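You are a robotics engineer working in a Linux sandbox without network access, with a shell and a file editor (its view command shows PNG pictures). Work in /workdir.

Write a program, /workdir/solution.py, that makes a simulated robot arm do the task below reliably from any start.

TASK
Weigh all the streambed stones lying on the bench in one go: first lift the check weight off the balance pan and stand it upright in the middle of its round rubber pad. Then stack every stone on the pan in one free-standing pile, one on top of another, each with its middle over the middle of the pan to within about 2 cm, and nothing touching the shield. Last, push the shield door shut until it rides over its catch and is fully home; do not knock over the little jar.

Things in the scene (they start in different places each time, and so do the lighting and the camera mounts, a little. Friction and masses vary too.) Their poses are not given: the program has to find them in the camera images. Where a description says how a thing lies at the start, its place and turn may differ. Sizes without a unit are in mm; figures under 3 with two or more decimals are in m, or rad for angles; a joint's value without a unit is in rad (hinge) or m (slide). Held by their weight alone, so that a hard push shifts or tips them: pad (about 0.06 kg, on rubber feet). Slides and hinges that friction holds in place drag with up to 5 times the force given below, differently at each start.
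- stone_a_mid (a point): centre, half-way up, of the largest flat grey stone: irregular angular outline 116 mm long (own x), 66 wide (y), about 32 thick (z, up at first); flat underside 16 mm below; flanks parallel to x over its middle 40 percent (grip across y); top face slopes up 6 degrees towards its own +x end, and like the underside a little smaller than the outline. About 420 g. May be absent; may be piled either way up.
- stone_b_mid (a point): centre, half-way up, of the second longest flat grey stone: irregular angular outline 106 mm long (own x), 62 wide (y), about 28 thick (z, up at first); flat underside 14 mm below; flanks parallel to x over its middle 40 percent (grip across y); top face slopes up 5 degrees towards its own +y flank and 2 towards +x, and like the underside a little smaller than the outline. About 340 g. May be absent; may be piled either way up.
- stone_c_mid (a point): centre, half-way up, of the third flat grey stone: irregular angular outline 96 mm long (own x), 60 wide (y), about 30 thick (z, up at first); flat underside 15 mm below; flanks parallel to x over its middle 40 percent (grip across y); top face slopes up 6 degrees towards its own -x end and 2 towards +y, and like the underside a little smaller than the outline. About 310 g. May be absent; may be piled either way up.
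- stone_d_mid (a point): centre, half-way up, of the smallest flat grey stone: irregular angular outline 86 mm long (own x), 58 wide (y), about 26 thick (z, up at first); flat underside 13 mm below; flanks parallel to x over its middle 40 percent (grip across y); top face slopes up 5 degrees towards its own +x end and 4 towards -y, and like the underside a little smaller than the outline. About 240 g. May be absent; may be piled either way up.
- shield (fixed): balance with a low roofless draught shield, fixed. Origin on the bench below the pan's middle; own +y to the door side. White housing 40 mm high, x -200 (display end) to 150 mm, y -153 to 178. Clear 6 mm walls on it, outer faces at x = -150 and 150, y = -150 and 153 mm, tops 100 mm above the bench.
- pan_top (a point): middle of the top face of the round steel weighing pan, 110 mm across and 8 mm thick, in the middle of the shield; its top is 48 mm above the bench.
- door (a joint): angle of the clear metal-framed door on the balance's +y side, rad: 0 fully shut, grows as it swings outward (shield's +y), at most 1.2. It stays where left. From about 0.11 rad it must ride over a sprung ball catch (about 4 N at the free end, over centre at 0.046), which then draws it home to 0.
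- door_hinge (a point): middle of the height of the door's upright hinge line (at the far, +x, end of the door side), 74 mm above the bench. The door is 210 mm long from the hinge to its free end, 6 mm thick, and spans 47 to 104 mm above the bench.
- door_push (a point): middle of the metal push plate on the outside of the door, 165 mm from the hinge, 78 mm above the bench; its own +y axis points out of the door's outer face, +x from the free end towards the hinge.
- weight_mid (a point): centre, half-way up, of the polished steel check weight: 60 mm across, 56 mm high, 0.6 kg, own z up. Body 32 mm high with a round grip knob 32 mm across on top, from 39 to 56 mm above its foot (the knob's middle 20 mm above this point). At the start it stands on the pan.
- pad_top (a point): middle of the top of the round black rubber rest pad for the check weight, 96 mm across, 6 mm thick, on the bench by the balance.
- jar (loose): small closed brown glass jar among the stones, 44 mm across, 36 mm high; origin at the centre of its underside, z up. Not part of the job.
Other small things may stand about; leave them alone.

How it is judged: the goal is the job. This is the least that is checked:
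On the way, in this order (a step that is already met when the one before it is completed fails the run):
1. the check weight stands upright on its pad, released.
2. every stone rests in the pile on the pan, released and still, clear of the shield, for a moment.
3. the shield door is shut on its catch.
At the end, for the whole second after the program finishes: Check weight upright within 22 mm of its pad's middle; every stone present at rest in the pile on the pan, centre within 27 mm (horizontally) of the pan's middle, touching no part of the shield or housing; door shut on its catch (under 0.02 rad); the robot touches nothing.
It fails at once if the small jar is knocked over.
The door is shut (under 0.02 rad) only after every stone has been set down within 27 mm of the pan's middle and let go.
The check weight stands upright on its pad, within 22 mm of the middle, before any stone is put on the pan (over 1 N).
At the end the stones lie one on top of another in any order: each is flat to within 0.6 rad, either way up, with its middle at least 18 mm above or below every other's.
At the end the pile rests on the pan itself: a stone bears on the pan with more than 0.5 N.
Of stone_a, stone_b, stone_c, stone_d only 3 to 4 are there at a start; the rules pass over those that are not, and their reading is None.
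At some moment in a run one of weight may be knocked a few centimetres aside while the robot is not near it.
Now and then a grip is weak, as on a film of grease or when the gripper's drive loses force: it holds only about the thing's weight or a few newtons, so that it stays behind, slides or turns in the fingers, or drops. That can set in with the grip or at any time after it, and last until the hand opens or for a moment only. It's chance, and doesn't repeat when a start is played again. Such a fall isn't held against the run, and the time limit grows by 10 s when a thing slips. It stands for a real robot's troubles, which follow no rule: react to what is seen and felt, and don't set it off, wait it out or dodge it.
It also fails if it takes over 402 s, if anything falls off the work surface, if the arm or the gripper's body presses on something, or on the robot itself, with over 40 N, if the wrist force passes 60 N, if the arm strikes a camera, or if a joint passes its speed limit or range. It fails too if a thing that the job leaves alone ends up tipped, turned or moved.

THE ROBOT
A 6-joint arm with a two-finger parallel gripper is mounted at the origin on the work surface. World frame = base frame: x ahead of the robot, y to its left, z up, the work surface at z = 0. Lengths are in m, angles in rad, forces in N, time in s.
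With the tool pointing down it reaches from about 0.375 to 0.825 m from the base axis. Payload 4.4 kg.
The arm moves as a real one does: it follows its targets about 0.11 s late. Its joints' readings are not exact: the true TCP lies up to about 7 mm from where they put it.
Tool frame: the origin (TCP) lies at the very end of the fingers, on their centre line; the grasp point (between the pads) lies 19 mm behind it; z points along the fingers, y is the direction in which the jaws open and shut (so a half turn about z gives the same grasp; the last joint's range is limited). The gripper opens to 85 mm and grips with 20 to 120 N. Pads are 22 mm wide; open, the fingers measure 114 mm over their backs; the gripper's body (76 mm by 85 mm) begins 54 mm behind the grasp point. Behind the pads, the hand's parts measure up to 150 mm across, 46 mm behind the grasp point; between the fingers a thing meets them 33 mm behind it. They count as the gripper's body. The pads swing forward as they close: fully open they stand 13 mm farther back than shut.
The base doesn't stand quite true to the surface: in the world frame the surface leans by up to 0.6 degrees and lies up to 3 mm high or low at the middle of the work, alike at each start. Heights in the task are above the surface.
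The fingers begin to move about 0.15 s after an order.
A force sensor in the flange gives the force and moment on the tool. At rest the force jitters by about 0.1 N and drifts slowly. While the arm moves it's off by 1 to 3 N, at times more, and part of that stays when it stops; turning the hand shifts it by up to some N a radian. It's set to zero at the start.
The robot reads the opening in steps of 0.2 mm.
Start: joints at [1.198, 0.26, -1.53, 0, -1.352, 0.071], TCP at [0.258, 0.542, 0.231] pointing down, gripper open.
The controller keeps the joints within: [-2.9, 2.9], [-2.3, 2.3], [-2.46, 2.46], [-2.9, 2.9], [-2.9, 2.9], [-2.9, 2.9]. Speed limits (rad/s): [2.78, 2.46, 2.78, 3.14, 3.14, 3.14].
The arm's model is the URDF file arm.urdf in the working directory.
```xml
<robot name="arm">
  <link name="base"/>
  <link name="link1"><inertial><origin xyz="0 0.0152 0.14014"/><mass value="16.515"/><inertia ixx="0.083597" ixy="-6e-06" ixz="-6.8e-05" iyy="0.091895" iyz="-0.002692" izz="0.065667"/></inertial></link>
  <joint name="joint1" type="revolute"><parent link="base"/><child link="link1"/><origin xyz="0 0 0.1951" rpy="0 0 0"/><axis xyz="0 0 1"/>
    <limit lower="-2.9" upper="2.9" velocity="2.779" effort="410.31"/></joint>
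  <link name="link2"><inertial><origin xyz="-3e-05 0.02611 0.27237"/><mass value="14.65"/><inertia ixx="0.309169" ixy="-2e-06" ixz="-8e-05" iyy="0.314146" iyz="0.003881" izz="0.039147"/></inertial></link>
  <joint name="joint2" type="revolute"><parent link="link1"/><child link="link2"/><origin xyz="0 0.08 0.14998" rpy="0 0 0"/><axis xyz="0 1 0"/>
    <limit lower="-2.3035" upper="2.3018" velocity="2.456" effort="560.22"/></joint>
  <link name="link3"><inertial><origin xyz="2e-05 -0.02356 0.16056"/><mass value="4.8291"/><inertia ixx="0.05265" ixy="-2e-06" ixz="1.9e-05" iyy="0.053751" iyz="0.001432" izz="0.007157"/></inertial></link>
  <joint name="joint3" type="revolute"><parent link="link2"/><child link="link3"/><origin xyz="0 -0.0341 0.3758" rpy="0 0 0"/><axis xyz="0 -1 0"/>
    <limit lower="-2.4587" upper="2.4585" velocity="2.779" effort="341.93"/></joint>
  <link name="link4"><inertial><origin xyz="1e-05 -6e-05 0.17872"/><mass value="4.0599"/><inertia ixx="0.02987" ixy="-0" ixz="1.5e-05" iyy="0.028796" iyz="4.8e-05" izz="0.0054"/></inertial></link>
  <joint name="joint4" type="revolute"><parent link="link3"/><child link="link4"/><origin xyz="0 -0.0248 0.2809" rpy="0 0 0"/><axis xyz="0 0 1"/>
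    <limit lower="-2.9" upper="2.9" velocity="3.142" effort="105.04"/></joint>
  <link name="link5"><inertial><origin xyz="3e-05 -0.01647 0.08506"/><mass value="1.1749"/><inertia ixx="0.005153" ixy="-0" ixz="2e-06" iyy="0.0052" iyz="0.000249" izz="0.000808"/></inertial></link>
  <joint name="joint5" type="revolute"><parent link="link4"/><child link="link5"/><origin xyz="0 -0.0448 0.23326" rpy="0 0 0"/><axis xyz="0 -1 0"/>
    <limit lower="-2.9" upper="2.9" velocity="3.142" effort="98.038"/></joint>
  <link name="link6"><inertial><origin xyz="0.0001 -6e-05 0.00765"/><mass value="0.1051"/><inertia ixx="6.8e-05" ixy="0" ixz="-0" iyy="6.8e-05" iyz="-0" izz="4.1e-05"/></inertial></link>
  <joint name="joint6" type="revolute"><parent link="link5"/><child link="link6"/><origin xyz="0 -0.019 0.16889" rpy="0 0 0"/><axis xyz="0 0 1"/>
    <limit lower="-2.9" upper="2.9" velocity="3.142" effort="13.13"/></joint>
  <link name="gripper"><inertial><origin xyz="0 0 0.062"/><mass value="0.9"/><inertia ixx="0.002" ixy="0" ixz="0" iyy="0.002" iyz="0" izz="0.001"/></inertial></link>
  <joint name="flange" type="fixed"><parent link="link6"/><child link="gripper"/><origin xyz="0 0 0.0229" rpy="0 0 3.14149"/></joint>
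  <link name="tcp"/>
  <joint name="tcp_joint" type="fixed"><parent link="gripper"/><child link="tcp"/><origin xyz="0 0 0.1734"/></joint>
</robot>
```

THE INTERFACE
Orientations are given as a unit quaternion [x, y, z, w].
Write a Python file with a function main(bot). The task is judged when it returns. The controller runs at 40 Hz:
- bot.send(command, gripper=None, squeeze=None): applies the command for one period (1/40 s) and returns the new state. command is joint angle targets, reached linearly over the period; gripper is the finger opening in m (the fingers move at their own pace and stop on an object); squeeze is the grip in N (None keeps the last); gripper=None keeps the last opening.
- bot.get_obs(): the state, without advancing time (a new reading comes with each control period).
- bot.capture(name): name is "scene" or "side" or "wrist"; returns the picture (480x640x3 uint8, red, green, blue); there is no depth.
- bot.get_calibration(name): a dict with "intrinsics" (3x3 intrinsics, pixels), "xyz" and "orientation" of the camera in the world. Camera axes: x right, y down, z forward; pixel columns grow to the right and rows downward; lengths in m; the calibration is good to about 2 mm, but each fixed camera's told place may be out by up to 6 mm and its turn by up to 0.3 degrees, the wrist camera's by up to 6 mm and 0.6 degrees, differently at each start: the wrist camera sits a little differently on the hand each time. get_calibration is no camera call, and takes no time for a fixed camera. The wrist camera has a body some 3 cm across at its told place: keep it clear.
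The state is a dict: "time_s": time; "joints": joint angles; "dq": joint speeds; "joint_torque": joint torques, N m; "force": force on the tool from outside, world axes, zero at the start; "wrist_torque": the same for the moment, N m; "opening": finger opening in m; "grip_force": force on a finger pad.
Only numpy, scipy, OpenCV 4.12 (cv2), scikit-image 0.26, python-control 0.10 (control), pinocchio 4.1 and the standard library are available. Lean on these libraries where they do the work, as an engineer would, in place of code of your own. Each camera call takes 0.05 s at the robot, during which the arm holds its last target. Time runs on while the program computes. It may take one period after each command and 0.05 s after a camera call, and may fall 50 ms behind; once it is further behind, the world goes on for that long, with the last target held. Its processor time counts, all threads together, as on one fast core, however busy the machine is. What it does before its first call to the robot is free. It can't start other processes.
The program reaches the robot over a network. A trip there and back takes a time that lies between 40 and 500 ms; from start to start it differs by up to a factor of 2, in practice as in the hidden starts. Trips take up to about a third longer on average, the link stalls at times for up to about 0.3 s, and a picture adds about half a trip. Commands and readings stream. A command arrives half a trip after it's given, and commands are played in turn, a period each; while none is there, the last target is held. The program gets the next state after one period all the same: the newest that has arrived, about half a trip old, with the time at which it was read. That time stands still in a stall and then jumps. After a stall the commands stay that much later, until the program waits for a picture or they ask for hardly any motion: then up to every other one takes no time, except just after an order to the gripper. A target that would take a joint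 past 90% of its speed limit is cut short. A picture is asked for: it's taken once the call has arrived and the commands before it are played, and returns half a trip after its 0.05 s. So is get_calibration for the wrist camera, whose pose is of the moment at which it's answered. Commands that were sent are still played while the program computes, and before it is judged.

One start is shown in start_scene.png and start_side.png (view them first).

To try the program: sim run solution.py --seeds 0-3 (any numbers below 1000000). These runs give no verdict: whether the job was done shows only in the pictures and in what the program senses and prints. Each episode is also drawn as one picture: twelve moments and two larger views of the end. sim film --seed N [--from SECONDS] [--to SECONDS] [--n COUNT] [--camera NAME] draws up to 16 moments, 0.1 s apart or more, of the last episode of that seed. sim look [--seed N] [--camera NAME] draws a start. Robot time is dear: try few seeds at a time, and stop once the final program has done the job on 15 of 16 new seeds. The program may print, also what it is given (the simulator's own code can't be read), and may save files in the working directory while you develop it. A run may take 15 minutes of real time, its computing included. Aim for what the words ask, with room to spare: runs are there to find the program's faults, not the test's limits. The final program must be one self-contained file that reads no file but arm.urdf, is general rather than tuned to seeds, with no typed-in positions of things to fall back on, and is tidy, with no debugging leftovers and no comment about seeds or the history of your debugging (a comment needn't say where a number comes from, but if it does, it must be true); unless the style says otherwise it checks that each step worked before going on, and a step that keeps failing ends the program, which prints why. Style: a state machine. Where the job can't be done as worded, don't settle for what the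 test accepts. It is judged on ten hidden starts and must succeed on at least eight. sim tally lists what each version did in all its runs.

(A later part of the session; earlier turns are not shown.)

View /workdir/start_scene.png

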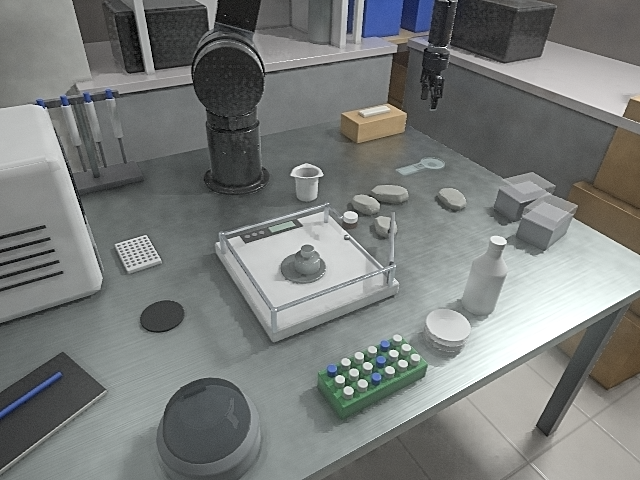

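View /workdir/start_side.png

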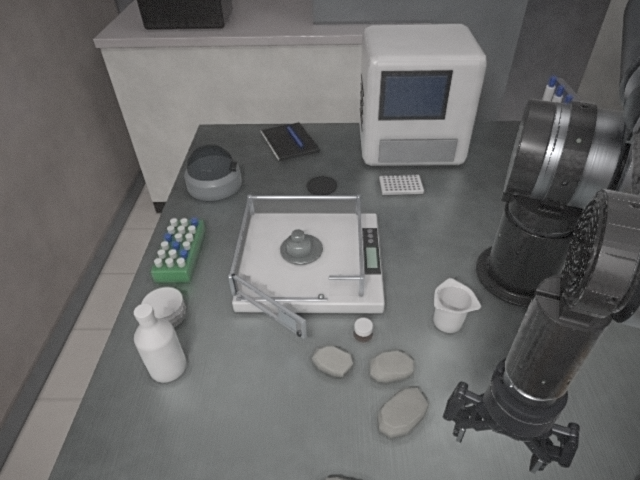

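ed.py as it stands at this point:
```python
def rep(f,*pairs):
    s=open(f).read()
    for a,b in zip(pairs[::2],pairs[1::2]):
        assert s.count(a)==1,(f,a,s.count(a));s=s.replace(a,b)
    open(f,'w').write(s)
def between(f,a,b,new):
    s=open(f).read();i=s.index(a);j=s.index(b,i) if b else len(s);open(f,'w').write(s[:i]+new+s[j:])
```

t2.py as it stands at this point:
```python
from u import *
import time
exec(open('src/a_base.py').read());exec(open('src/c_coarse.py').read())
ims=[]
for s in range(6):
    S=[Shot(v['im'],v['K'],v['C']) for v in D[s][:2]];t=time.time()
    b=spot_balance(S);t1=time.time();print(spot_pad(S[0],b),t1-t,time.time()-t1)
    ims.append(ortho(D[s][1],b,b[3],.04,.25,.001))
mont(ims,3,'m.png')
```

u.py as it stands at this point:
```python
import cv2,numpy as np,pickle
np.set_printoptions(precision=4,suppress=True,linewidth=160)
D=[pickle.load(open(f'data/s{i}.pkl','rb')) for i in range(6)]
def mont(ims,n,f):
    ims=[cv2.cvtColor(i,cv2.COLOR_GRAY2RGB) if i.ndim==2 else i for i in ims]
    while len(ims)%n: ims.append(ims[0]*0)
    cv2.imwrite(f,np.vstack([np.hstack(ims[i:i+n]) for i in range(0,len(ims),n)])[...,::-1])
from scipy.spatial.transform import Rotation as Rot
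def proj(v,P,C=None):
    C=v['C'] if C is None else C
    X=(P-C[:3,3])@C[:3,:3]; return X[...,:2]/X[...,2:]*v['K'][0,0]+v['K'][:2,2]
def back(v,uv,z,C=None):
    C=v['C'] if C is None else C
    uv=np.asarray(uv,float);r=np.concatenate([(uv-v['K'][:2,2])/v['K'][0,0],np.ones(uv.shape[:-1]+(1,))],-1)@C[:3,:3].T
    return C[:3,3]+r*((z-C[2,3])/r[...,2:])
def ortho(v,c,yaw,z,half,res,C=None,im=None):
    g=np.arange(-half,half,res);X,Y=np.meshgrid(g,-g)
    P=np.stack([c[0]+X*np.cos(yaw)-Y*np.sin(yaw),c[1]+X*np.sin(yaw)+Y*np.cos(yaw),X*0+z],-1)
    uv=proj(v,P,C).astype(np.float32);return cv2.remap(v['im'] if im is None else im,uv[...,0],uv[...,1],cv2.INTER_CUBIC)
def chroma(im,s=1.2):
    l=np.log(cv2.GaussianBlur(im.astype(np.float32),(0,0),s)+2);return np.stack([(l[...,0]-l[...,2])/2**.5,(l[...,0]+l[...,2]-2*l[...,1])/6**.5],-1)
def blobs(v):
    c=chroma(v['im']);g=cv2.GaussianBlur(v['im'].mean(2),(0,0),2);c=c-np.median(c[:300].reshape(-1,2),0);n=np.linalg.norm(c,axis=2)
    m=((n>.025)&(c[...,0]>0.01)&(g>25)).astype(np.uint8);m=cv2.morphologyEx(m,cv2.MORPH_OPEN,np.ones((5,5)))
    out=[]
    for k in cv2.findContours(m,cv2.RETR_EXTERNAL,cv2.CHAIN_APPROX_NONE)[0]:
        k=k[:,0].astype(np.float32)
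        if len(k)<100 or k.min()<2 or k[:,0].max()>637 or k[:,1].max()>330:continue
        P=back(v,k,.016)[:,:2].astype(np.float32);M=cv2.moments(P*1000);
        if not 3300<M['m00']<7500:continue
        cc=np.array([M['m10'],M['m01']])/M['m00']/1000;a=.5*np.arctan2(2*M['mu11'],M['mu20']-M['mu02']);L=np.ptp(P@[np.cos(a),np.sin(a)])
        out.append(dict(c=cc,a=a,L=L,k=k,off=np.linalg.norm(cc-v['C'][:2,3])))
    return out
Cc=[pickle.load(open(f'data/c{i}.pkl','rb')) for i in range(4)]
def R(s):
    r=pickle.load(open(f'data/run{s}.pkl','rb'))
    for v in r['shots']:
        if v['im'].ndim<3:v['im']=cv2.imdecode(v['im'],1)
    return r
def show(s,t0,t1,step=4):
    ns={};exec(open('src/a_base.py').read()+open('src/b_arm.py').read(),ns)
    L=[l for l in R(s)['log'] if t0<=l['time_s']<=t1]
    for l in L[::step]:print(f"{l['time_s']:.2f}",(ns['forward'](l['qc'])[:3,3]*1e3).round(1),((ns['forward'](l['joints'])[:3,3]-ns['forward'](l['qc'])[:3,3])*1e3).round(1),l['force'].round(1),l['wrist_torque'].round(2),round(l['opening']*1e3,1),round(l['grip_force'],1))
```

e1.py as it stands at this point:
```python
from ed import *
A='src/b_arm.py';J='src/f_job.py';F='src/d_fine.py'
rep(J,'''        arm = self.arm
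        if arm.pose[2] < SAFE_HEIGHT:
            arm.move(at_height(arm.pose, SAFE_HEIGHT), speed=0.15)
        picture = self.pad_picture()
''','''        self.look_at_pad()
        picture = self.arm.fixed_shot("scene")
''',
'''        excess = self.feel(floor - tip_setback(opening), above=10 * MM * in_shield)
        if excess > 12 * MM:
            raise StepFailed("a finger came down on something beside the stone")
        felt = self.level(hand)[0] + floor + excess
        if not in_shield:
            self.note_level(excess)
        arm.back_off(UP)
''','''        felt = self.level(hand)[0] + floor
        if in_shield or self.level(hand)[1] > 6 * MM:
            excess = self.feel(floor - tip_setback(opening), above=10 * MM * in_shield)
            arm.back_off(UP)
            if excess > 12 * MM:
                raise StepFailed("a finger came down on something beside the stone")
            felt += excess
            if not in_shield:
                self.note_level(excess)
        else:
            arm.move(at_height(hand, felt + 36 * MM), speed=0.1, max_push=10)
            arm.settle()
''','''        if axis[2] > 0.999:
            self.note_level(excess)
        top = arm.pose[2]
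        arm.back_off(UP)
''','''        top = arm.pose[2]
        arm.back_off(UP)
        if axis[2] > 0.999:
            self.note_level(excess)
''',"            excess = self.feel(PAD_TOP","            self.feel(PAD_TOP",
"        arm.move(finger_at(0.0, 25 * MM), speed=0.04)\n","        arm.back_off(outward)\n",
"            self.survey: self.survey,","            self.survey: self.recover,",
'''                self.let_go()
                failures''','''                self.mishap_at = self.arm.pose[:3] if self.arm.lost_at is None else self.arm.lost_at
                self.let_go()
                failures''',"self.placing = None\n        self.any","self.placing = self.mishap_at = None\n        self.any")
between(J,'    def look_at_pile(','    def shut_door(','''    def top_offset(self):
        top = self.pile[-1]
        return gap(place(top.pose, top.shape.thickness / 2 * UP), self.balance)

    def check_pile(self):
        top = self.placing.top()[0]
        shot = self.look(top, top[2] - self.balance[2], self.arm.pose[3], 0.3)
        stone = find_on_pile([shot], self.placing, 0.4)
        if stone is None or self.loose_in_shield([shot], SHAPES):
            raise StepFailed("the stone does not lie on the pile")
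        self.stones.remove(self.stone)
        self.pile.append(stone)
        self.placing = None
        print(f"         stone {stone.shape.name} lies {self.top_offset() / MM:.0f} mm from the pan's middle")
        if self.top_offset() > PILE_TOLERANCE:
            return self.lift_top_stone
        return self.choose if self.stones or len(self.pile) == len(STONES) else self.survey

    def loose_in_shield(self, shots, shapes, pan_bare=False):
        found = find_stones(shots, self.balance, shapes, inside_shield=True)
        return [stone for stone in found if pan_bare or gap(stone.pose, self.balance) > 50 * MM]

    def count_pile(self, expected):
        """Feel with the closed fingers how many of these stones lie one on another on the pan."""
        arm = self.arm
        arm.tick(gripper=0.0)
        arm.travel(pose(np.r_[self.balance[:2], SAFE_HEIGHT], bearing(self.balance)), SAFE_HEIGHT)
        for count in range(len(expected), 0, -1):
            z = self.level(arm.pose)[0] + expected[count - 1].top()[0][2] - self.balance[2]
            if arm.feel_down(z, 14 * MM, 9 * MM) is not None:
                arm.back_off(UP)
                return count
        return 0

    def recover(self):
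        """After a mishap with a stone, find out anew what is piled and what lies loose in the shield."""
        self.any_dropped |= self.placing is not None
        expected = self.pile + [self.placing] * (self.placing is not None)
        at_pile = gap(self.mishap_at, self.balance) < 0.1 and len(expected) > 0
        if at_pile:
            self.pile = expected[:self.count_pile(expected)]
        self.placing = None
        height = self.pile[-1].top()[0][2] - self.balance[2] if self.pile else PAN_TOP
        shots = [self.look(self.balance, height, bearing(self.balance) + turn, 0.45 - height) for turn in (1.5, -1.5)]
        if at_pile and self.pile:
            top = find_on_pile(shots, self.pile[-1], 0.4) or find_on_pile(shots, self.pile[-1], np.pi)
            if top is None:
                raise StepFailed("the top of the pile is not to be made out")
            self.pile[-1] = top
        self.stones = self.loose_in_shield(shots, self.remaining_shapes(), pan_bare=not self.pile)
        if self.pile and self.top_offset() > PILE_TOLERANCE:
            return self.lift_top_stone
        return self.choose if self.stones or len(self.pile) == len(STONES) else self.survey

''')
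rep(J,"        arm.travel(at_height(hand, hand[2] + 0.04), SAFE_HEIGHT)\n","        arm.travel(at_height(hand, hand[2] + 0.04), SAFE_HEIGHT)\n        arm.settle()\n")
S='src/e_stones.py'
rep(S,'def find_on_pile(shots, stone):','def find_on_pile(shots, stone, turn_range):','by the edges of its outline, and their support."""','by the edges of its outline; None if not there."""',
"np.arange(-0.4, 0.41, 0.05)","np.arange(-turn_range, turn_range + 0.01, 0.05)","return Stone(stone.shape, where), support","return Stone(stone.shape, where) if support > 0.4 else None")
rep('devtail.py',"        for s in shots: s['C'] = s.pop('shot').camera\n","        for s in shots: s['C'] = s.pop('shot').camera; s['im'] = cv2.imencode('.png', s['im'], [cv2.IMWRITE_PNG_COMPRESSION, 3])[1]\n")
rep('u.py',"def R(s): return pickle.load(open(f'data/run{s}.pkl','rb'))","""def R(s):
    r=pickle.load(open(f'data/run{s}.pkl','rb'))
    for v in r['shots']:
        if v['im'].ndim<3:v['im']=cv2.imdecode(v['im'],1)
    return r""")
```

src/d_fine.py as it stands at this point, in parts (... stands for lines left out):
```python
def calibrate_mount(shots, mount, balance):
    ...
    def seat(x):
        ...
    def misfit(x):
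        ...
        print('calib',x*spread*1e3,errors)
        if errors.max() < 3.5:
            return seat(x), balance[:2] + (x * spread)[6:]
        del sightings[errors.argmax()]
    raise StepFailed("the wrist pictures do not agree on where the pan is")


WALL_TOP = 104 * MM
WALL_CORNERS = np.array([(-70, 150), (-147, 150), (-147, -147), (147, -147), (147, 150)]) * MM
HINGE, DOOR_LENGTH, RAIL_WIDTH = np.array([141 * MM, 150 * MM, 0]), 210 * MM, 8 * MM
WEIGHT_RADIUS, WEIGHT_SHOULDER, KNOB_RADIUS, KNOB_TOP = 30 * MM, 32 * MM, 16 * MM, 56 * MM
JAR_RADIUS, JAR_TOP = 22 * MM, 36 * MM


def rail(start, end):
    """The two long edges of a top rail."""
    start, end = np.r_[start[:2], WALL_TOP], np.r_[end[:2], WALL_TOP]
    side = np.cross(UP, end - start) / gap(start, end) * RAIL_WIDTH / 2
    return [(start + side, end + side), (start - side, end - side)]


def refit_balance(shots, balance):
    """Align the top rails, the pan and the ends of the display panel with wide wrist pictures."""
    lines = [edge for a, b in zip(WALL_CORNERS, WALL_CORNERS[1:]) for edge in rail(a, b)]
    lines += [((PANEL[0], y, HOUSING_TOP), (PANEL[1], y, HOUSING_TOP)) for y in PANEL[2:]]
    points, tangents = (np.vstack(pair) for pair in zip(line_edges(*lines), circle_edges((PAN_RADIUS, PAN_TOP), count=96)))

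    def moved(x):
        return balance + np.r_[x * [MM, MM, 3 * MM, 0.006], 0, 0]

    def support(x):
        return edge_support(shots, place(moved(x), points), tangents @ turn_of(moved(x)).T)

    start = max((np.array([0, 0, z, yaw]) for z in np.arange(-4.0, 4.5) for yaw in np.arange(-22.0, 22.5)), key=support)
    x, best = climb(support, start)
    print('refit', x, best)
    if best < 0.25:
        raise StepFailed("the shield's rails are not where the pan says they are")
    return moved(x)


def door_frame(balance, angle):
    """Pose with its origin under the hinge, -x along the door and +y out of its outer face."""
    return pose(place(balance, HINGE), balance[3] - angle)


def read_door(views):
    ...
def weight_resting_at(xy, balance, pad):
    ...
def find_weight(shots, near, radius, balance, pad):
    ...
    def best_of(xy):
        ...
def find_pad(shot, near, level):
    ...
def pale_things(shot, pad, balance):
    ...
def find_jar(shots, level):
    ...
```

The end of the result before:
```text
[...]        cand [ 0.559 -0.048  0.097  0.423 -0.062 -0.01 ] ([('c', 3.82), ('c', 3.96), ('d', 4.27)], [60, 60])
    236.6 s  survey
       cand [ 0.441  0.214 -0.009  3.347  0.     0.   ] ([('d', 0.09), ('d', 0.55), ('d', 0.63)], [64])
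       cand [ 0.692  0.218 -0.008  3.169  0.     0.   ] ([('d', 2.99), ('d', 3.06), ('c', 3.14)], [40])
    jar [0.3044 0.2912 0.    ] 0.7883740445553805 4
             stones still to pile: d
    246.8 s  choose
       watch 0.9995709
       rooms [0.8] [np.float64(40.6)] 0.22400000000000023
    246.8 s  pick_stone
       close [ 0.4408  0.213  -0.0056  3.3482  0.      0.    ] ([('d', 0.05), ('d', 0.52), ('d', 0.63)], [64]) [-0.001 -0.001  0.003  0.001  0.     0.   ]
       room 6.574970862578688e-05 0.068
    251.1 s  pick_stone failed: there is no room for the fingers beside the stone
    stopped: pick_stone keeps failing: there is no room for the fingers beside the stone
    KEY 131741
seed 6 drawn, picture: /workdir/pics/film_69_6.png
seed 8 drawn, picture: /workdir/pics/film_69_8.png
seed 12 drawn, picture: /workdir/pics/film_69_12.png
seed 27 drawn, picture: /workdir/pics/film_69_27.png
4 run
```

```bash
cd /workdir && python -c "
from u import *
show(6,160.5,164,3)
r=R(6)
S=[s for s in r['shots'] if 140<s['t']<160 and s['q'] is not None]
print([s['t'] for s in S])
mont([s['im'] for s in S][-4:],2,'m.png')
"; sim film --seed 6 --from 160.5 --to 164 --n 8 --camera side
```

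View /workdir/m.png

```text
160.52 [527.   92.2   9.6] [ 0.  -0.1  2.8] [ 2.6 -4.6  0.1] [-0.14 -0.07  0.19] 74.9 0.0
160.58 [527.   92.2   7.7] [-0.  -0.   4.8] [ 2.5 -5.2 -0.1] [-0.13 -0.08  0.19] 74.9 0.0
160.66 [527.   92.2   5.5] [-0.  -0.   6.9] [ 2.5 -4.4  0.2] [-0.13 -0.07  0.18] 74.9 0.0
160.74 [527.   92.2   3.4] [-0.4 -0.1  8.3] [ 3.1 -4.7 -0.3] [-0.12 -0.1   0.19] 74.9 0.0
160.82 [527.   92.2   1.6] [-1.3 -0.3  8.8] [ 3.  -5.  -0.1] [-0.15 -0.09  0.2 ] 74.9 0.0
160.88 [527.   92.2   0.3] [-1.  -0.3  8.3] [ 3.1 -5.5  0.3] [-0.16 -0.08  0.21] 74.9 0.0
160.97 [527.   92.2  -0.5] [-0.4 -0.1  6.3] [ 2.9 -4.9 -0.1] [-0.15 -0.09  0.19] 74.9 0.0
161.04 [527.   92.2  -0.8] [-0.2 -0.   4.1] [ 2.5 -4.8  0.4] [-0.15 -0.08  0.19] 74.9 0.0
161.10 [527.   92.2  -0.8] [-0.1 -0.   2.5] [ 2.3 -5.  -0.1] [-0.14 -0.07  0.19] 74.9 0.0
161.18 [527.   92.2  -0.8] [0.1 0.  0.8] [ 2.5 -5.5 -0.2] [-0.16 -0.07  0.2 ] 74.9 0.0
161.26 [527.   92.2  -0.8] [0.4 0.1 0.2] [ 2.1 -5.2  0.2] [-0.15 -0.06  0.19] 74.9 0.0
161.34 [527.   92.2  -0.8] [0.7 0.2 0.1] [ 2.4 -5.5  0.1] [-0.15 -0.07  0.2 ] 74.9 0.0
161.41 [527.   92.2  -0.8] [0.8 0.2 0.1] [ 2.4 -5.4  0.1] [-0.16 -0.07  0.2 ] 74.9 0.0
161.48 [527.   92.2  -0.8] [0.8 0.2 0.1] [ 2.7 -5.5 -0.1] [-0.15 -0.07  0.2 ] 74.9 0.0
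161.56 [527.   92.2  -0.8] [0.9 0.2 0.1] [ 3.  -5.4  0. ] [-0.15 -0.07  0.2 ] 74.9 0.0
161.63 [527.   92.2  -0.8] [0.9 0.2 0.1] [ 2.6 -5.3  0. ] [-0.16 -0.07  0.2 ] 74.9 0.0
161.72 [527.   92.2  -0.8] [0.9 0.2 0.1] [ 2.4 -5.3  0. ] [-0.15 -0.07  0.2 ] 74.9 0.0
161.78 [527.   92.2  -0.8] [0.9 0.2 0.1] [ 2.3 -5.2 -0.1] [-0.15 -0.07  0.2 ] 72.5 0.0
161.85 [527.   92.2  -0.8] [0.9 0.2 0.1] [ 2.4 -5.3  0. ] [-0.16 -0.07  0.19] 65.2 0.0
161.93 [527.   92.2  -0.8] [0.9 0.2 0.1] [ 2.8 -5.2  0. ] [-0.16 -0.06  0.19] 65.0 0.0
162.01 [527.   92.2  -0.8] [1.  0.2 0.1] [ 2.7 -4.9  0.1] [-0.16 -0.06  0.19] 65.0 0.0
162.08 [527.   92.2  -0.8] [0.9 0.2 0.1] [ 2.3 -4.9  0.6] [-0.15 -0.08  0.18] 65.0 0.0
162.16 [527.   92.2  -0.8] [ 0.3  0.1 -0.3] [ 2.3 -5.3 -0.3] [-0.14 -0.08  0.19] 65.0 0.0
162.22 [527.   92.2  -0.8] [-0.3 -0.1 -0.6] [ 2.8 -5.3 -0.3] [-0.14 -0.09  0.2 ] 64.4 0.0
162.31 [527.   92.2  -0.8] [-0.4 -0.2 -0.6] [-1.7 -9.2 29.6] [-0.99  0.76  0.18] 59.6 28.2
162.38 [527.   92.2  -0.8] [-0.4 -0.2 -0.6] [-1.9 -8.9 29.5] [-0.87  0.79  0.18] 59.6 28.3
162.46 [527.   92.2  -0.8] [-0.4 -0.2 -0.7] [-1.9 -8.7 29.9] [-0.87  0.78  0.18] 59.6 28.3
162.53 [527.   92.2  -0.3] [-0.4 -0.2 -1.2] [-1.9 -9.1 29.7] [-0.87  0.78  0.19] 59.6 28.3
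162.61 [527.   92.2   2. ] [-0.4 -0.2 -3.5] [-1.7 -8.6 29.9] [-0.87  0.78  0.18] 59.6 28.3
162.68 [527.   92.2   6.6] [-0.4 -0.2 -8.1] [-1.7 -8.7 29.8] [-0.87  0.78  0.18] 59.6 28.3
162.76 [527.   92.2  14. ] [ -0.4  -0.2 -15.5] [-1.7 -9.1 29.7] [-0.87  0.78  0.19] 59.6 28.3
162.82 [527.   92.2  24. ] [ -0.4  -0.1 -25.4] [ 0.4 -8.1  8.4] [-0.76  0.41  0.21] 59.4 30.2
162.91 [527.   92.2  36.4] [  0.2   0.1 -36.7] [ 2.9 -5.4 -5.1] [-0.16 -0.06  0.21] 59.4 33.3
162.99 [527.4  92.3   8.8] [-1.5 -0.4 -5.4] [ 2.5 -4.6 -5.4] [-0.13 -0.09  0.2 ] 59.4 33.3
163.05 [527.2  92.2  -0.3] [-3.  -0.8  8.9] [ 2.5 -4.4 -5.4] [-0.13 -0.08  0.2 ] 59.4 33.3
163.14 [527.2  92.2  -0.3] [-4.5 -1.2 21.1] [ 2.7 -4.7 -5. ] [-0.14 -0.04  0.2 ] 59.4 33.3
163.19 [527.2  92.2  -0.3] [-2.7 -0.7 28.3] [ 5.  -4.6 -0.9] [-0.08 -0.34  0.2 ] 59.4 33.4
163.28 [527.2  92.2  -0.3] [ 7.6  2.  26.9] [ 5.9 -4.3 -1.4] [-0.07 -0.44  0.21] 59.4 33.4
163.36 [527.2  92.2  -0.3] [ 5.9  1.5 14.9] [ 3.3 -5.  -3.3] [-0.15 -0.12  0.21] 59.4 33.3
163.43 [527.2  92.2  -0.3] [0.1 0.  3.3] [ 2.3 -4.5 -0.2] [-0.15 -0.05  0.19] 68.7 0.0
163.51 [527.2  92.2  -0.3] [-3.3 -0.9 -3.3] [ 1.7 -4.6 -1. ] [-0.15 -0.06  0.2 ] 71.3 0.0
163.59 [527.2  92.2  -0.1] [-3.6 -0.9 -4.8] [ 3.4 -5.1  0.5] [-0.15 -0.1   0.21] 71.3 0.0
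163.66 [527.2  92.2   0.7] [-3.  -0.8 -4.9] [ 2.8 -4.8  0.2] [-0.15 -0.07  0.18] 71.3 0.0
163.74 [527.2  92.2   2.2] [-1.9 -0.5 -4.9] [ 3.2 -5.   0.1] [-0.13 -0.09  0.19] 71.3 0.0
163.82 [527.2  92.2   4.6] [-0.9 -0.2 -5.9] [ 2.7 -4.8 -0.4] [-0.13 -0.09  0.19] 71.3 0.0
163.88 [527.2  92.2   8. ] [-0.2 -0.1 -8.2] [ 2.4 -5.  -0.2] [-0.13 -0.08  0.19] 71.3 0.0
163.97 [527.2  92.2  12.5] [  0.5   0.1 -11.6] [ 2.7 -4.9 -0.6] [-0.13 -0.09  0.19] 71.3 0.0
[148.0417, 149.6833, 152.8583]
picture: /workdir/pics/part_2_6.png
```

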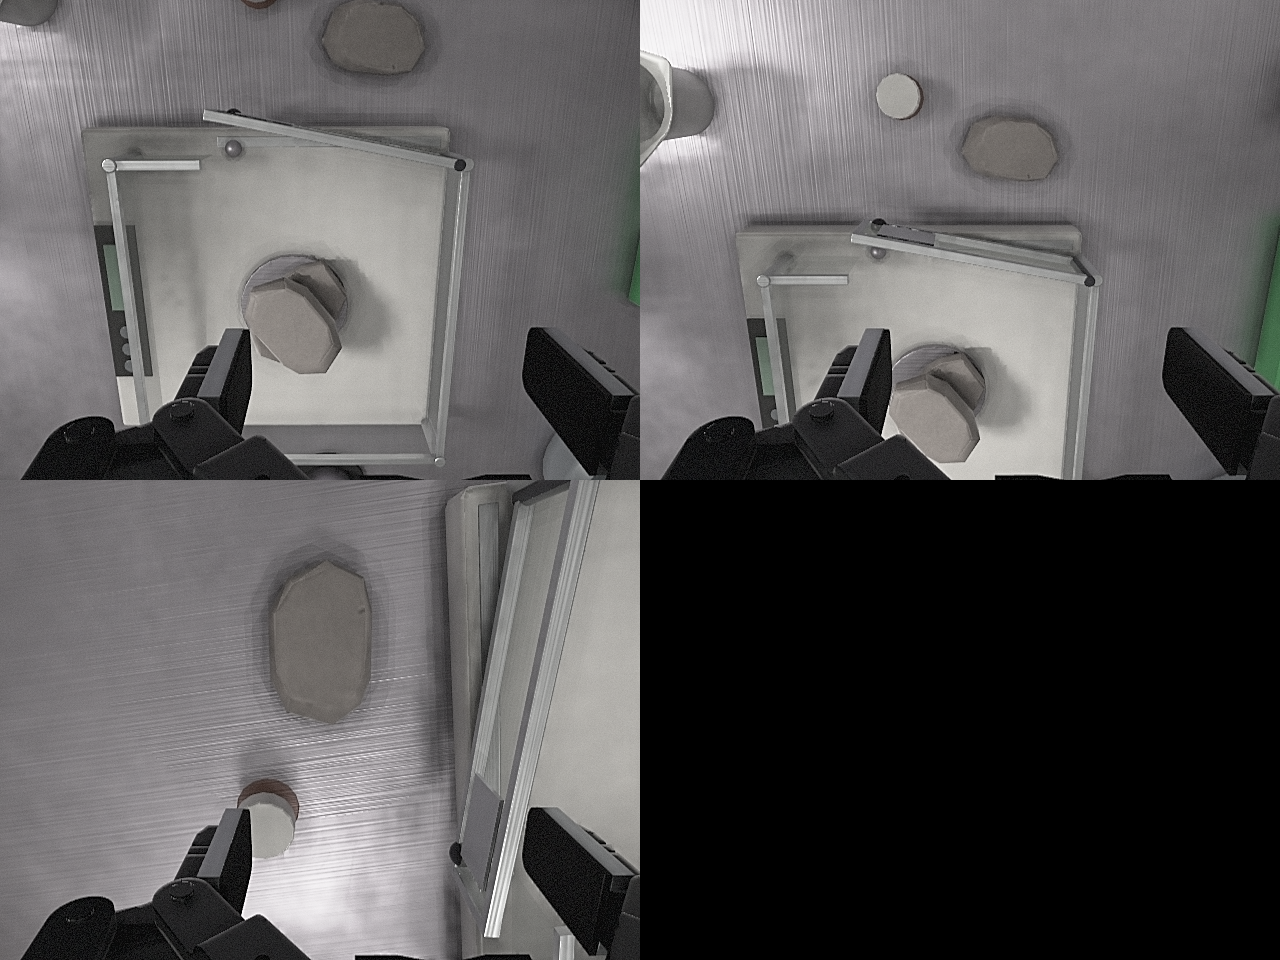

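```bash
cd /workdir && cat > t20.py <<'E'
from u import *
import sys
ns={};exec(open('src/a_base.py').read()+open('src/b_arm.py').read(),ns)
for s in map(int,sys.argv[1:]):
    L=R(s)['log']
    for i in range(12,len(L)-30):
        if L[i]['grip_force']>10 and L[i-1]['grip_force']<=10 and L[i]['opening']>.02:
            f0=L[i-12]['force'];F=np.array([l['force']-f0 for l in L[i:i+14]])
            print(s,round(L[i]['time_s'],1),round(L[i]['opening']*1e3,1),'z',round(ns['forward'](L[i]['joints'])[2,3]*1e3,1),F[np.linalg.norm(F,axis=1).argmax()].round(1),F[8].round(1))
E
python t20.py 3 31 6 8 12 27
```

```text
3 42.5 30.5 z 88.3 [-2.5 -4.1 19.8] [-2.2 -4.1 19.4]
3 92.5 65.7 z -2.0 [-2.8  3.1 21.2] [ 0.4 -0.2 -3.5]
3 122.0 82.0 z -12.4 [-9.9 -1.5 40.5] [-8.5 -1.  33.4]
3 125.0 61.6 z -2.2 [-7.6 -5.9 30.2] [ 0.1  0.4 -3.4]
3 153.8 59.4 z -0.7 [-2.6 -4.9 33.5] [-2.8  6.  18.7]
3 180.0 77.0 z -8.8 [-5.2 -2.5 24.6] [-5.3 -2.1 24.4]
3 183.0 57.4 z 0.9 [-2.3 -4.7 35.6] [ 0.1  1.5 19.2]
31 40.6 30.5 z 88.0 [-0.1  0.4 17.8] [-0.2  0.4 17. ]
31 87.3 85.0 z -12.3 [-1.6 -2.1 20.2] [-2.1 -1.7 19.7]
31 90.2 65.4 z -0.9 [ 2.   1.  16.6] [ 1.7  0.9 16. ]
31 118.1 77.0 z -10.7 [-8.3  1.5 36.7] [-7.4  0.8 29.3]
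31 121.5 61.4 z -2.4 [-9.   0.2 26.1] [-0.1  0.3 -3.6]
31 150.0 57.4 z 1.0 [-7.8  2.5 33.7] [ 0.4  1.  20.1]
6 43.5 31.1 z 87.4 [-2.7  0.1 23.4] [-3.   0.3 22.7]
6 83.6 85.0 z -11.7 [-0.7  1.  21.1] [-0.8  1.  19.5]
6 86.4 65.7 z -0.9 [-9.3  3.8 28.6] [0.9 2.2 5.4]
6 115.1 61.4 z 0.6 [-0.7 -1.2 23.6] [-0.4 -1.3 22.6]
6 162.3 59.6 z -1.5 [-4.4 -7.8 41.9] [-4.4 -3.4 29.8]
6 194.4 59.6 z -0.6 [-5.1 -3.1 31.5] [-5.1 -2.9 31.2]
6 226.2 59.6 z -0.7 [-6.4 -6.8 39.8] [-4.6 -1.4 29.1]
6 258.4 59.6 z -1.0 [-5.7 -7.6 43.8] [-6.7 -4.2 33.3]
8 44.2 30.5 z 88.0 [-1.4 -2.4 21. ] [-1.5 -2.  20.9]
8 105.3 65.4 z -2.1 [-0.4 -1.3 23. ] [ 0.2 -0.3 -3.9]
8 136.9 61.4 z 0.4 [ 0.9 -0.1 22.8] [ 0.9 -0.1 22.8]
8 162.6 57.4 z 0.4 [-0.7 -0.8 27.3] [-0.8 -0.9 24.2]
12 42.8 30.5 z 87.3 [-3.1 -3.5 22.1] [-3.1 -4.  21.6]
12 83.5 65.7 z -1.3 [-2.2  7.5 31.1] [-1.6  3.9 17.6]
12 113.9 61.4 z -2.1 [-1.2 -1.2 18.3] [-0.3  0.1 -3.9]
12 140.4 59.4 z -0.4 [-0.2 -0.7 24.9] [-0.2 -0.  24.5]
12 184.3 57.6 z 0.1 [-0.7 -0.6 33.1] [-1.7 -1.1 28.4]
27 45.9 31.1 z 88.3 [-1.   1.7 20.1] [-0.7  1.4 18. ]
27 89.9 65.4 z -0.9 [-0.4  1.6 28.1] [-0.6  1.5 28. ]
27 120.3 65.7 z -0.4 [-1.9  0.6 30.2] [ 0.6  1.7 17.6]
27 166.2 61.6 z 0.4 [-0.7  4.7 34. ] [ 0.1  1.3 21.6]
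```

```bash
cd /workdir && python -c "
from u import *
r=R(8);S=[s for s in r['shots'] if 188<s['t']<216 and s['q'] is not None]
print([s['t'] for s in S])
r=R(12);T=[s for s in r['shots'] if 217<s['t']<225 and s['q'] is not None]
mont([s['im'] for s in S[-4:]+T[-2:]],2,'m.png')
"
```

View /workdir/m.png

```text
[188.175, 192.1417, 193.8583, 213.1417, 214.8583]
```

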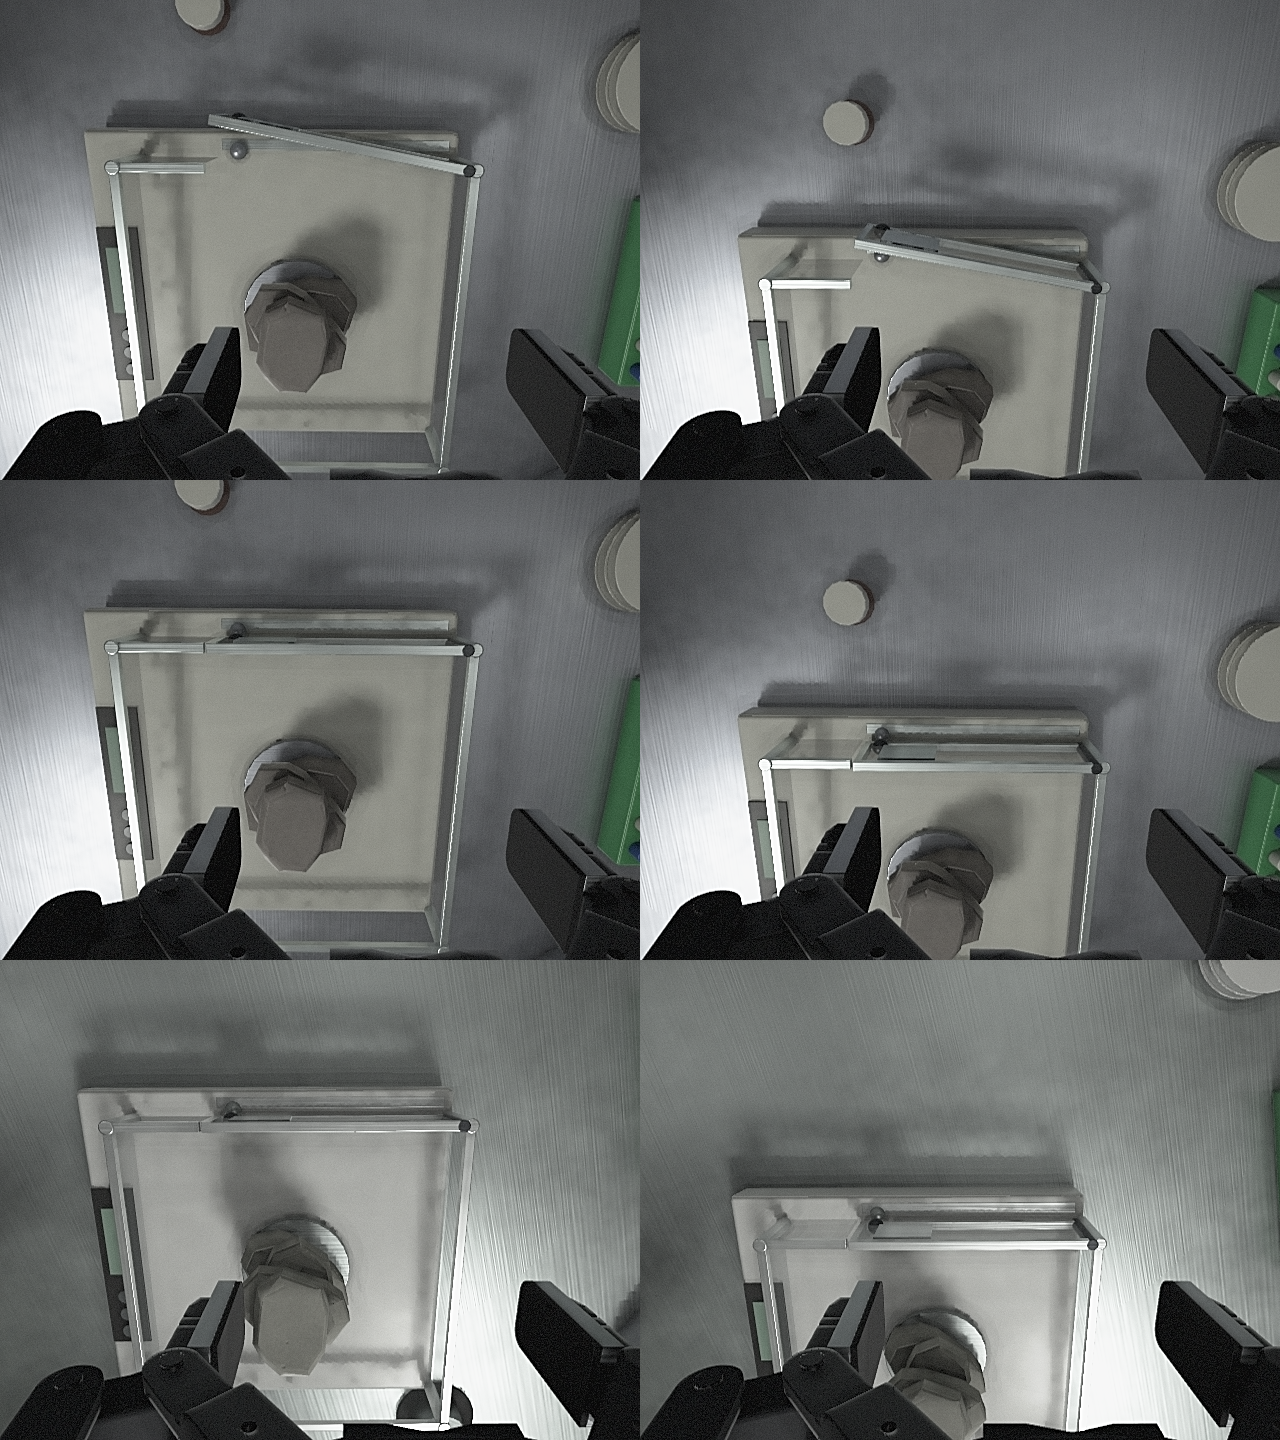

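```bash
cd /workdir && cat > t21.py <<'E'
from u import *
exec(''.join(open(f'src/{n}.py').read() for n in 'a_base b_arm c_coarse d_fine'.split()))
out=[]
for s,t in((8,213.1),(8,192.1),(12,221.7),(12,227)):
    r=R(s);v=min((v for v in r['shots'] if v['q'] is not None),key=lambda v:abs(v['t']-t))
    sh=Shot(v['im'],v['K'],v['C'],v['q']);b=refit_balance([sh],r['b'])
    im=cv2.resize(v['im'],None,fx=2,fy=2,interpolation=cv2.INTER_CUBIC)
    L=[e for a,c in zip(WALL_CORNERS,WALL_CORNERS[1:]) for e in rail(a,c)]+rail((.141,.15),(-.07,.15))
    for a,c in L:
        for p in sh.project(place(b,np.linspace(a,c,12))):cv2.circle(im,tuple(np.round(p*2+.5).astype(int)),1,(255,0,0),-1)
    out.append(im[200:700,130:1030])
mont(out,2,'m.png')
E
python t21.py
```

View /workdir/m.png

```text
refit [ 0.4398 -0.2996 -1.5488  3.3252] 0.5480265845169324
refit [ 0.632  -1.9373 -1.085   0.2832] 0.6071519460047385
refit [-0.3483  0.1822 -1.1012  3.3846] 0.4734646097746669
refit [-0.4989  0.38   -0.1741  5.9623] 0.2802625951749709
```

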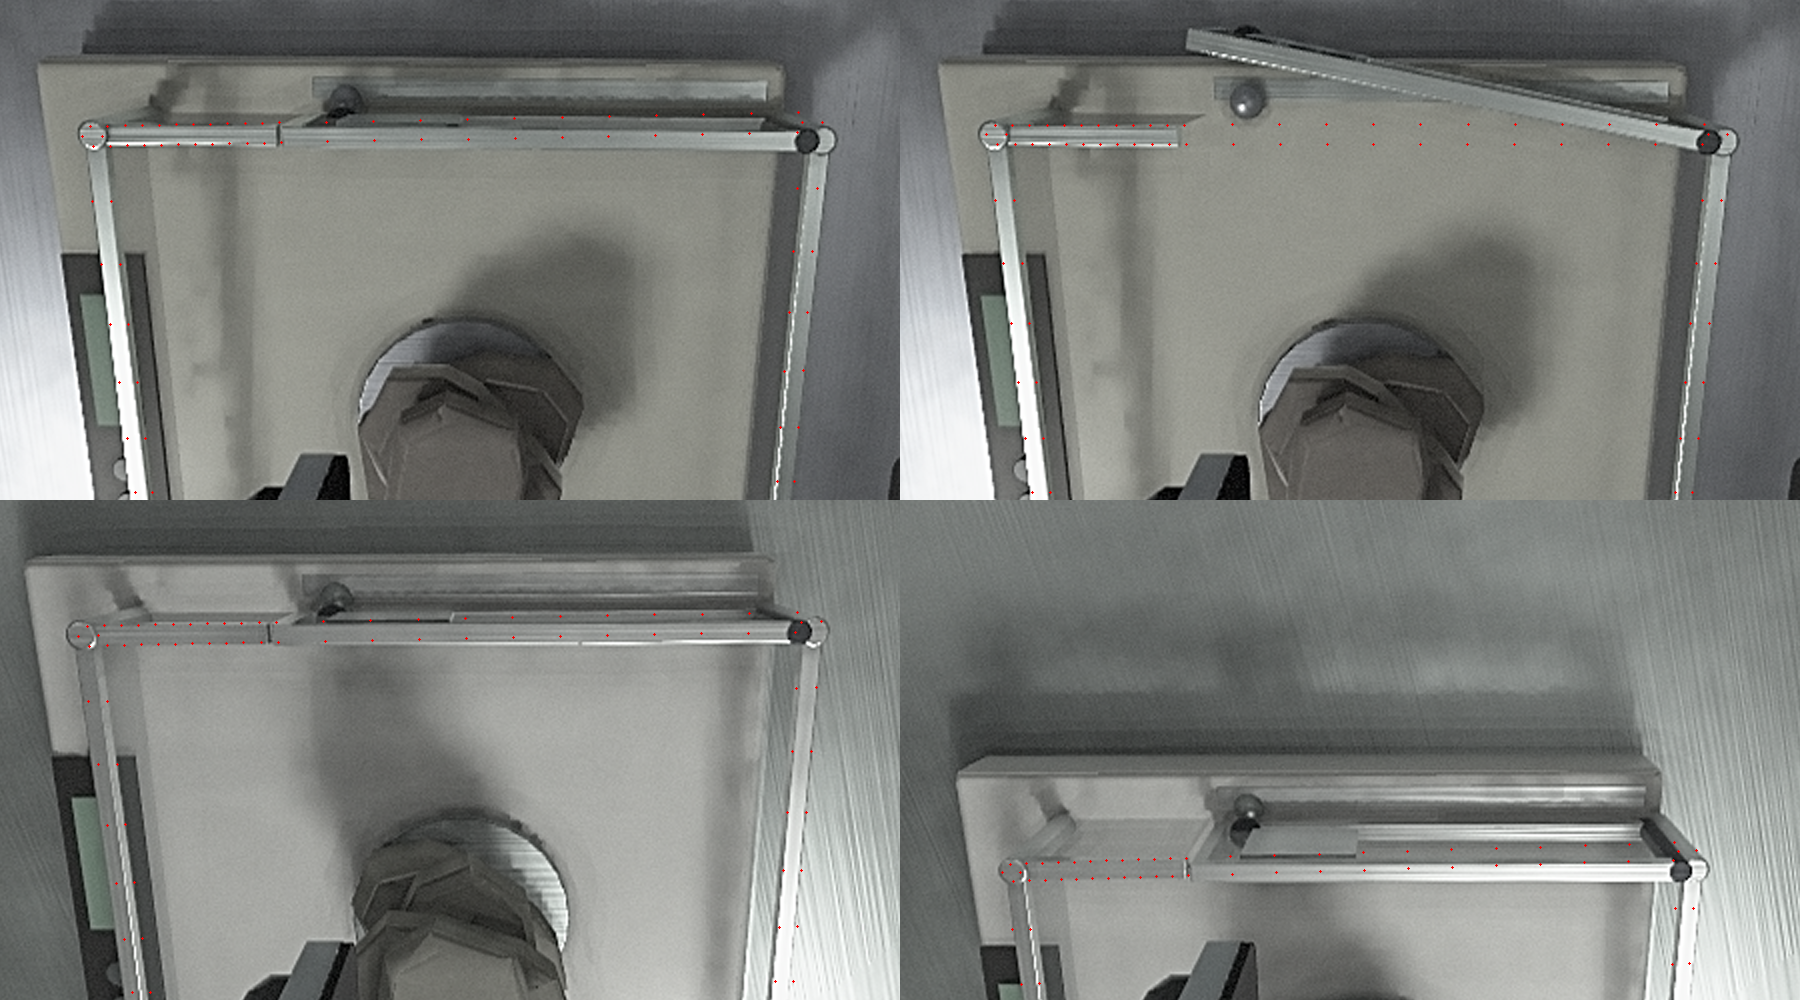

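```bash
cd /workdir && cat > e.py <<'E'
from ed import *
between('src/d_fine.py','def refit_balance','def door_frame','''def refit_balance(shots, balance, turn_range):
    """Align the top rails and their posts, the pan and the housing's edges with wide wrist pictures."""
    lines = [edge for a, b in zip(WALL_CORNERS, WALL_CORNERS[1:]) for edge in rail(a, b)]
    lines += [((PANEL[0], y, HOUSING_TOP), (PANEL[1], y, HOUSING_TOP)) for y in PANEL[2:]]
    front = line_edges([(x, HOUSING[3], HOUSING_TOP) for x in HOUSING[:2]], count=60)
    post, post_tangents = circle_edges((POST_RADIUS, 0), count=12)
    posts = [(post + np.r_[corner, WALL_TOP], post_tangents) for corner in WALL_CORNERS[1:]]
    parts = [line_edges(*lines), front, circle_edges((PAN_RADIUS, PAN_TOP), count=72)] + posts
    points, tangents = (np.vstack(part) for part in zip(*parts))
    unit = np.array([MM, MM, 3 * MM, 0.006, 0, 0])

    def support(x, shifts=np.zeros(3)):
        moved = balance + np.r_[x, 0, 0] * unit
        return edge_support(shots, place(moved, points) + shifts[..., None, :], tangents @ turn_of(moved).T)

    def best_shift(x):
        shifts = level_grid(6 * MM, 1.5 * MM)
        return x + np.r_[shifts[support(x, shifts).argmax()] / MM, 0]

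    turns = np.arange(-round(turn_range / unit[3]), turn_range / unit[3] + 0.5)
    starts = sorted((np.array([0, 0, z, turn]) for z in np.arange(-4.0, 4.5) for turn in turns), key=support)
    starts = sorted((best_shift(start + [0, 0, 0, turn]) for start in (starts[-1], starts[-1] * [1, 1, 1, 0])
                     for turn in range(-4, 5)), key=support)
    x, best = max((climb(support, start) for start in starts[-2:]), key=lambda peak: peak[1])
    print('refit', x, best)
    if best < 0.25:
        raise StepFailed("the shield's rails are not where the pan says they are")
    return balance + np.r_[x, 0, 0] * unit


''')
rep('src/d_fine.py','WALL_TOP = 104 * MM','WALL_TOP, POST_RADIUS = 104 * MM, 5.5 * MM')
E
python e.py && cat > t22.py <<'E'
from u import *
import time,sys
exec(''.join(open(f'src/{n}.py').read() for n in 'a_base b_arm c_coarse d_fine'.split()))
P=print
def print(*a,**k):
    global last;last=a
out=[]
for s in (0,3,31,6,8,12,27):
    r=R(s);b0=r['b'];S=[v for v in r['shots'] if v['q'] is not None]
    for v,w in zip(S,S[1:]):
        sh=Shot(v['im'],v['K'],v['C'],v['q']);c=own_frame(b0,sh.onto_plane([320,240-.18*sh.focal],.104))
        if gap(c,(.02,.15))>.012 or abs(v['C'][2,3]-.47)>.03:continue
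        t=time.time();b=refit_balance([sh],b0,0.03);t=time.time()-t;x=last[1:]
        s2=Shot(w['im'],w['K'],w['C'],w['q']);b2=refit_balance([s2],b0,.03);x2=last[1:]
        res=[]
        for V in ([(sh,b)],[(s2,b2)],[(sh,b),(s2,b2)]):
            try:read_door(V)
            except StepFailed:pass
            res.append(np.round(last[1:],3))
        P(s,round(v['t']),round(t,2),x[0].round(1),round(x[1],2),x2[0].round(1),round(x2[1],2),*res)
E
python t22.py
```

```text
6 21 0.08 [-0.5  0.2  0.5  0.6] 0.63 [-6.6 -1.4 -2.  -0.1] 0.56 [0.45  0.645 0.374] [0.47  0.873 0.461] [0.468 0.611 0.384]
6 133 0.09 [-1.2  0.2  0.4  0.5] 0.59 [-6.5 -2.  -2.5  0.2] 0.54 [0.45  0.673 0.36 ] [0.472 0.868 0.471] [0.47  0.613 0.379]
6 148 0.08 [-0.7  0.3  0.5  0.5] 0.59 [-3.   2.1 -3.4  5.8] 0.54 [0.184 0.844 0.377] [0.21  0.728 0.49 ] [0.188 0.693 0.409]
8 21 0.08 [-2.  -3.   0.  -1.5] 0.68 [ 0.4 -0.1 -3.2 -1.4] 0.44 [0.49  0.837 0.39 ] [0.496 0.774 0.545] [0.494 0.798 0.4  ]
8 76 0.08 [-1.4 -2.8 -0.2 -1.1] 0.69 [ 0.1  0.4 -3.  -1.6] 0.44 [0.492 0.827 0.404] [0.496 0.749 0.509] [0.496 0.781 0.384]
8 91 0.08 [-2.  -3.1 -0.3 -1.2] 0.68 [ 2.8  1.5 -1.5  7.7] 0.46 [0.18  0.806 0.44 ] [0.25  0.658 0.584] [0.18  0.664 0.536]
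8 192 0.08 [-1.8 -2.8 -2.3  0.9] 0.55 [ 1.6  1.5 -1.   6.3] 0.41 [0.18  0.766 0.493] [0.16  0.6   0.574] [0.18 0.66 0.52]
8 213 0.08 [-1.  -2.4 -0.8 -0.9] 0.63 [ 0.9  0.9 -2.6 -1.4] 0.44 [-0.01   0.784  0.613] [-0.016  0.742  0.58 ] [-0.012  0.74   0.573]
8 217 0.08 [-1.4 -2.2 -0.8 -0.7] 0.62 [ 1.7  0.7 -2.6 -1.8] 0.43 [-0.01   0.746  0.602] [-0.012  0.74   0.556] [-0.012  0.742  0.571]
8 236 0.08 [-1.  -2.3 -0.7 -0.5] 0.62 [-0.6  0.3 -1.1  3.3] 0.45 [-0.008  0.764  0.599] [0.186 0.622 0.609] [-0.006  0.652  0.543]
8 239 0.08 [-1.9 -1.6 -1.1 -0.5] 0.62 [ 0.9  0.  -2.9 -2. ] 0.43 [-0.01   0.791  0.63 ] [-0.016  0.749  0.568] [-0.012  0.762  0.567]
8 259 0.08 [-1.1 -2.3 -0.6 -0.8] 0.63 [ 1.1  0.3 -3.2 -1.4] 0.43 [-0.008  0.72   0.622] [-0.016  0.721  0.579] [-0.008  0.696  0.566]
8 262 0.07 [-1.7 -1.6 -1.  -0.5] 0.63 [ 0.3 -6.4 -2.  -2.1] 0.43 [-0.01   0.808  0.614] [-0.012  0.741  0.546] [-0.012  0.771  0.552]
8 283 0.08 [-1.2 -2.1 -0.8 -1.2] 0.64 [ 0.6  0.3 -2.8 -2.1] 0.43 [-0.01   0.77   0.636] [-0.014  0.751  0.568] [-0.01   0.758  0.579]
12 21 0.08 [0.9 0.1 3.1 1. ] 0.55 [ 2.1  0.  -4.2  1.5] 0.37 [0.588 0.587 0.423] [0.61  0.688 0.476] [0.59  0.595 0.408]
12 159 0.08 [ 0.5 -0.   3.5  0.7] 0.51 [-1.3 -6.8 -4.  -0.3] 0.39 [0.588 0.584 0.402] [0.596 0.867 0.59 ] [0.592 0.68  0.488]
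12 175 0.08 [ 0.5 -0.2  3.6  0.4] 0.5 [-6.   3.1 -3.8  1.3] 0.37 [0.176 0.773 0.482] [0.188 0.765 0.519] [0.176 0.741 0.492]
12 201 0.08 [-2.5  0.4  0.5  1.2] 0.54 [-5.7  3.1 -3.6  0.9] 0.38 [0.182 0.792 0.467] [0.186 0.778 0.509] [0.182 0.777 0.487]
12 222 0.08 [ 1.4 -0.2  3.7  0.8] 0.51 [-5.4  2.9 -3.4  0.7] 0.39 [-0.008  0.867  0.639] [-0.018  0.725  0.57 ] [-0.01   0.748  0.569]
12 225 0.08 [0.3 0.3 3.  1. ] 0.52 [-5.8  3.1 -3.1  0.9] 0.4 [-0.006  0.835  0.633] [-0.014  0.714  0.608] [-0.006  0.753  0.589]
12 244 0.08 [ 0.4 -0.3  3.5  0.4] 0.52 [-6.   3.4 -3.5  1.3] 0.39 [-0.004  0.9    0.618] [-0.022  0.693  0.59 ] [-0.006  0.794  0.566]
12 248 0.08 [-0.1  0.3  3.4 -0. ] 0.52 [-5.3  2.9 -3.   0.9] 0.4 [-0.002  0.836  0.603] [-0.018  0.713  0.587] [-0.004  0.741  0.568]
12 267 0.09 [ 0.3 -0.2  3.6  0.1] 0.52 [-5.9  2.9 -4.1  1.3] 0.4 [-0.006  0.882  0.585] [-0.02   0.688  0.616] [-0.006  0.771  0.599]
12 270 0.08 [0.4 0.5 2.9 1.2] 0.53 [-0.8  1.7 -1.4 -1.3] 0.38 [-0.006  0.885  0.632] [-0.002  0.785  0.607] [-0.006  0.829  0.608]
12 289 0.08 [ 0.3 -0.2  3.5  0.1] 0.52 [-5.8  3.3 -3.   0.3] 0.4 [-0.004  0.879  0.587] [-0.014  0.766  0.624] [-0.008  0.784  0.59 ]
27 21 0.08 [-2.7 -3.1 -2.2  0.4] 0.59 [-4.3 -6.9 -1.8 -2.2] 0.44 [0.712 0.772 0.486] [0.704 0.716 0.441] [0.704 0.684 0.388]
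27 140 0.08 [-2.5 -4.5 -1.9 -0.5] 0.59 [ 0.4 -6.4 -3.5 -2. ] 0.49 [0.712 0.736 0.52 ] [0.684 0.924 0.522] [0.68  0.668 0.447]
27 157 0.08 [ 1.2 -1.7 -0.1 -0.2] 0.59 [-0.6 -0.1 -1.8  3.3] 0.44 [0.176 0.739 0.471] [0.206 0.749 0.485] [0.204 0.641 0.466]
```

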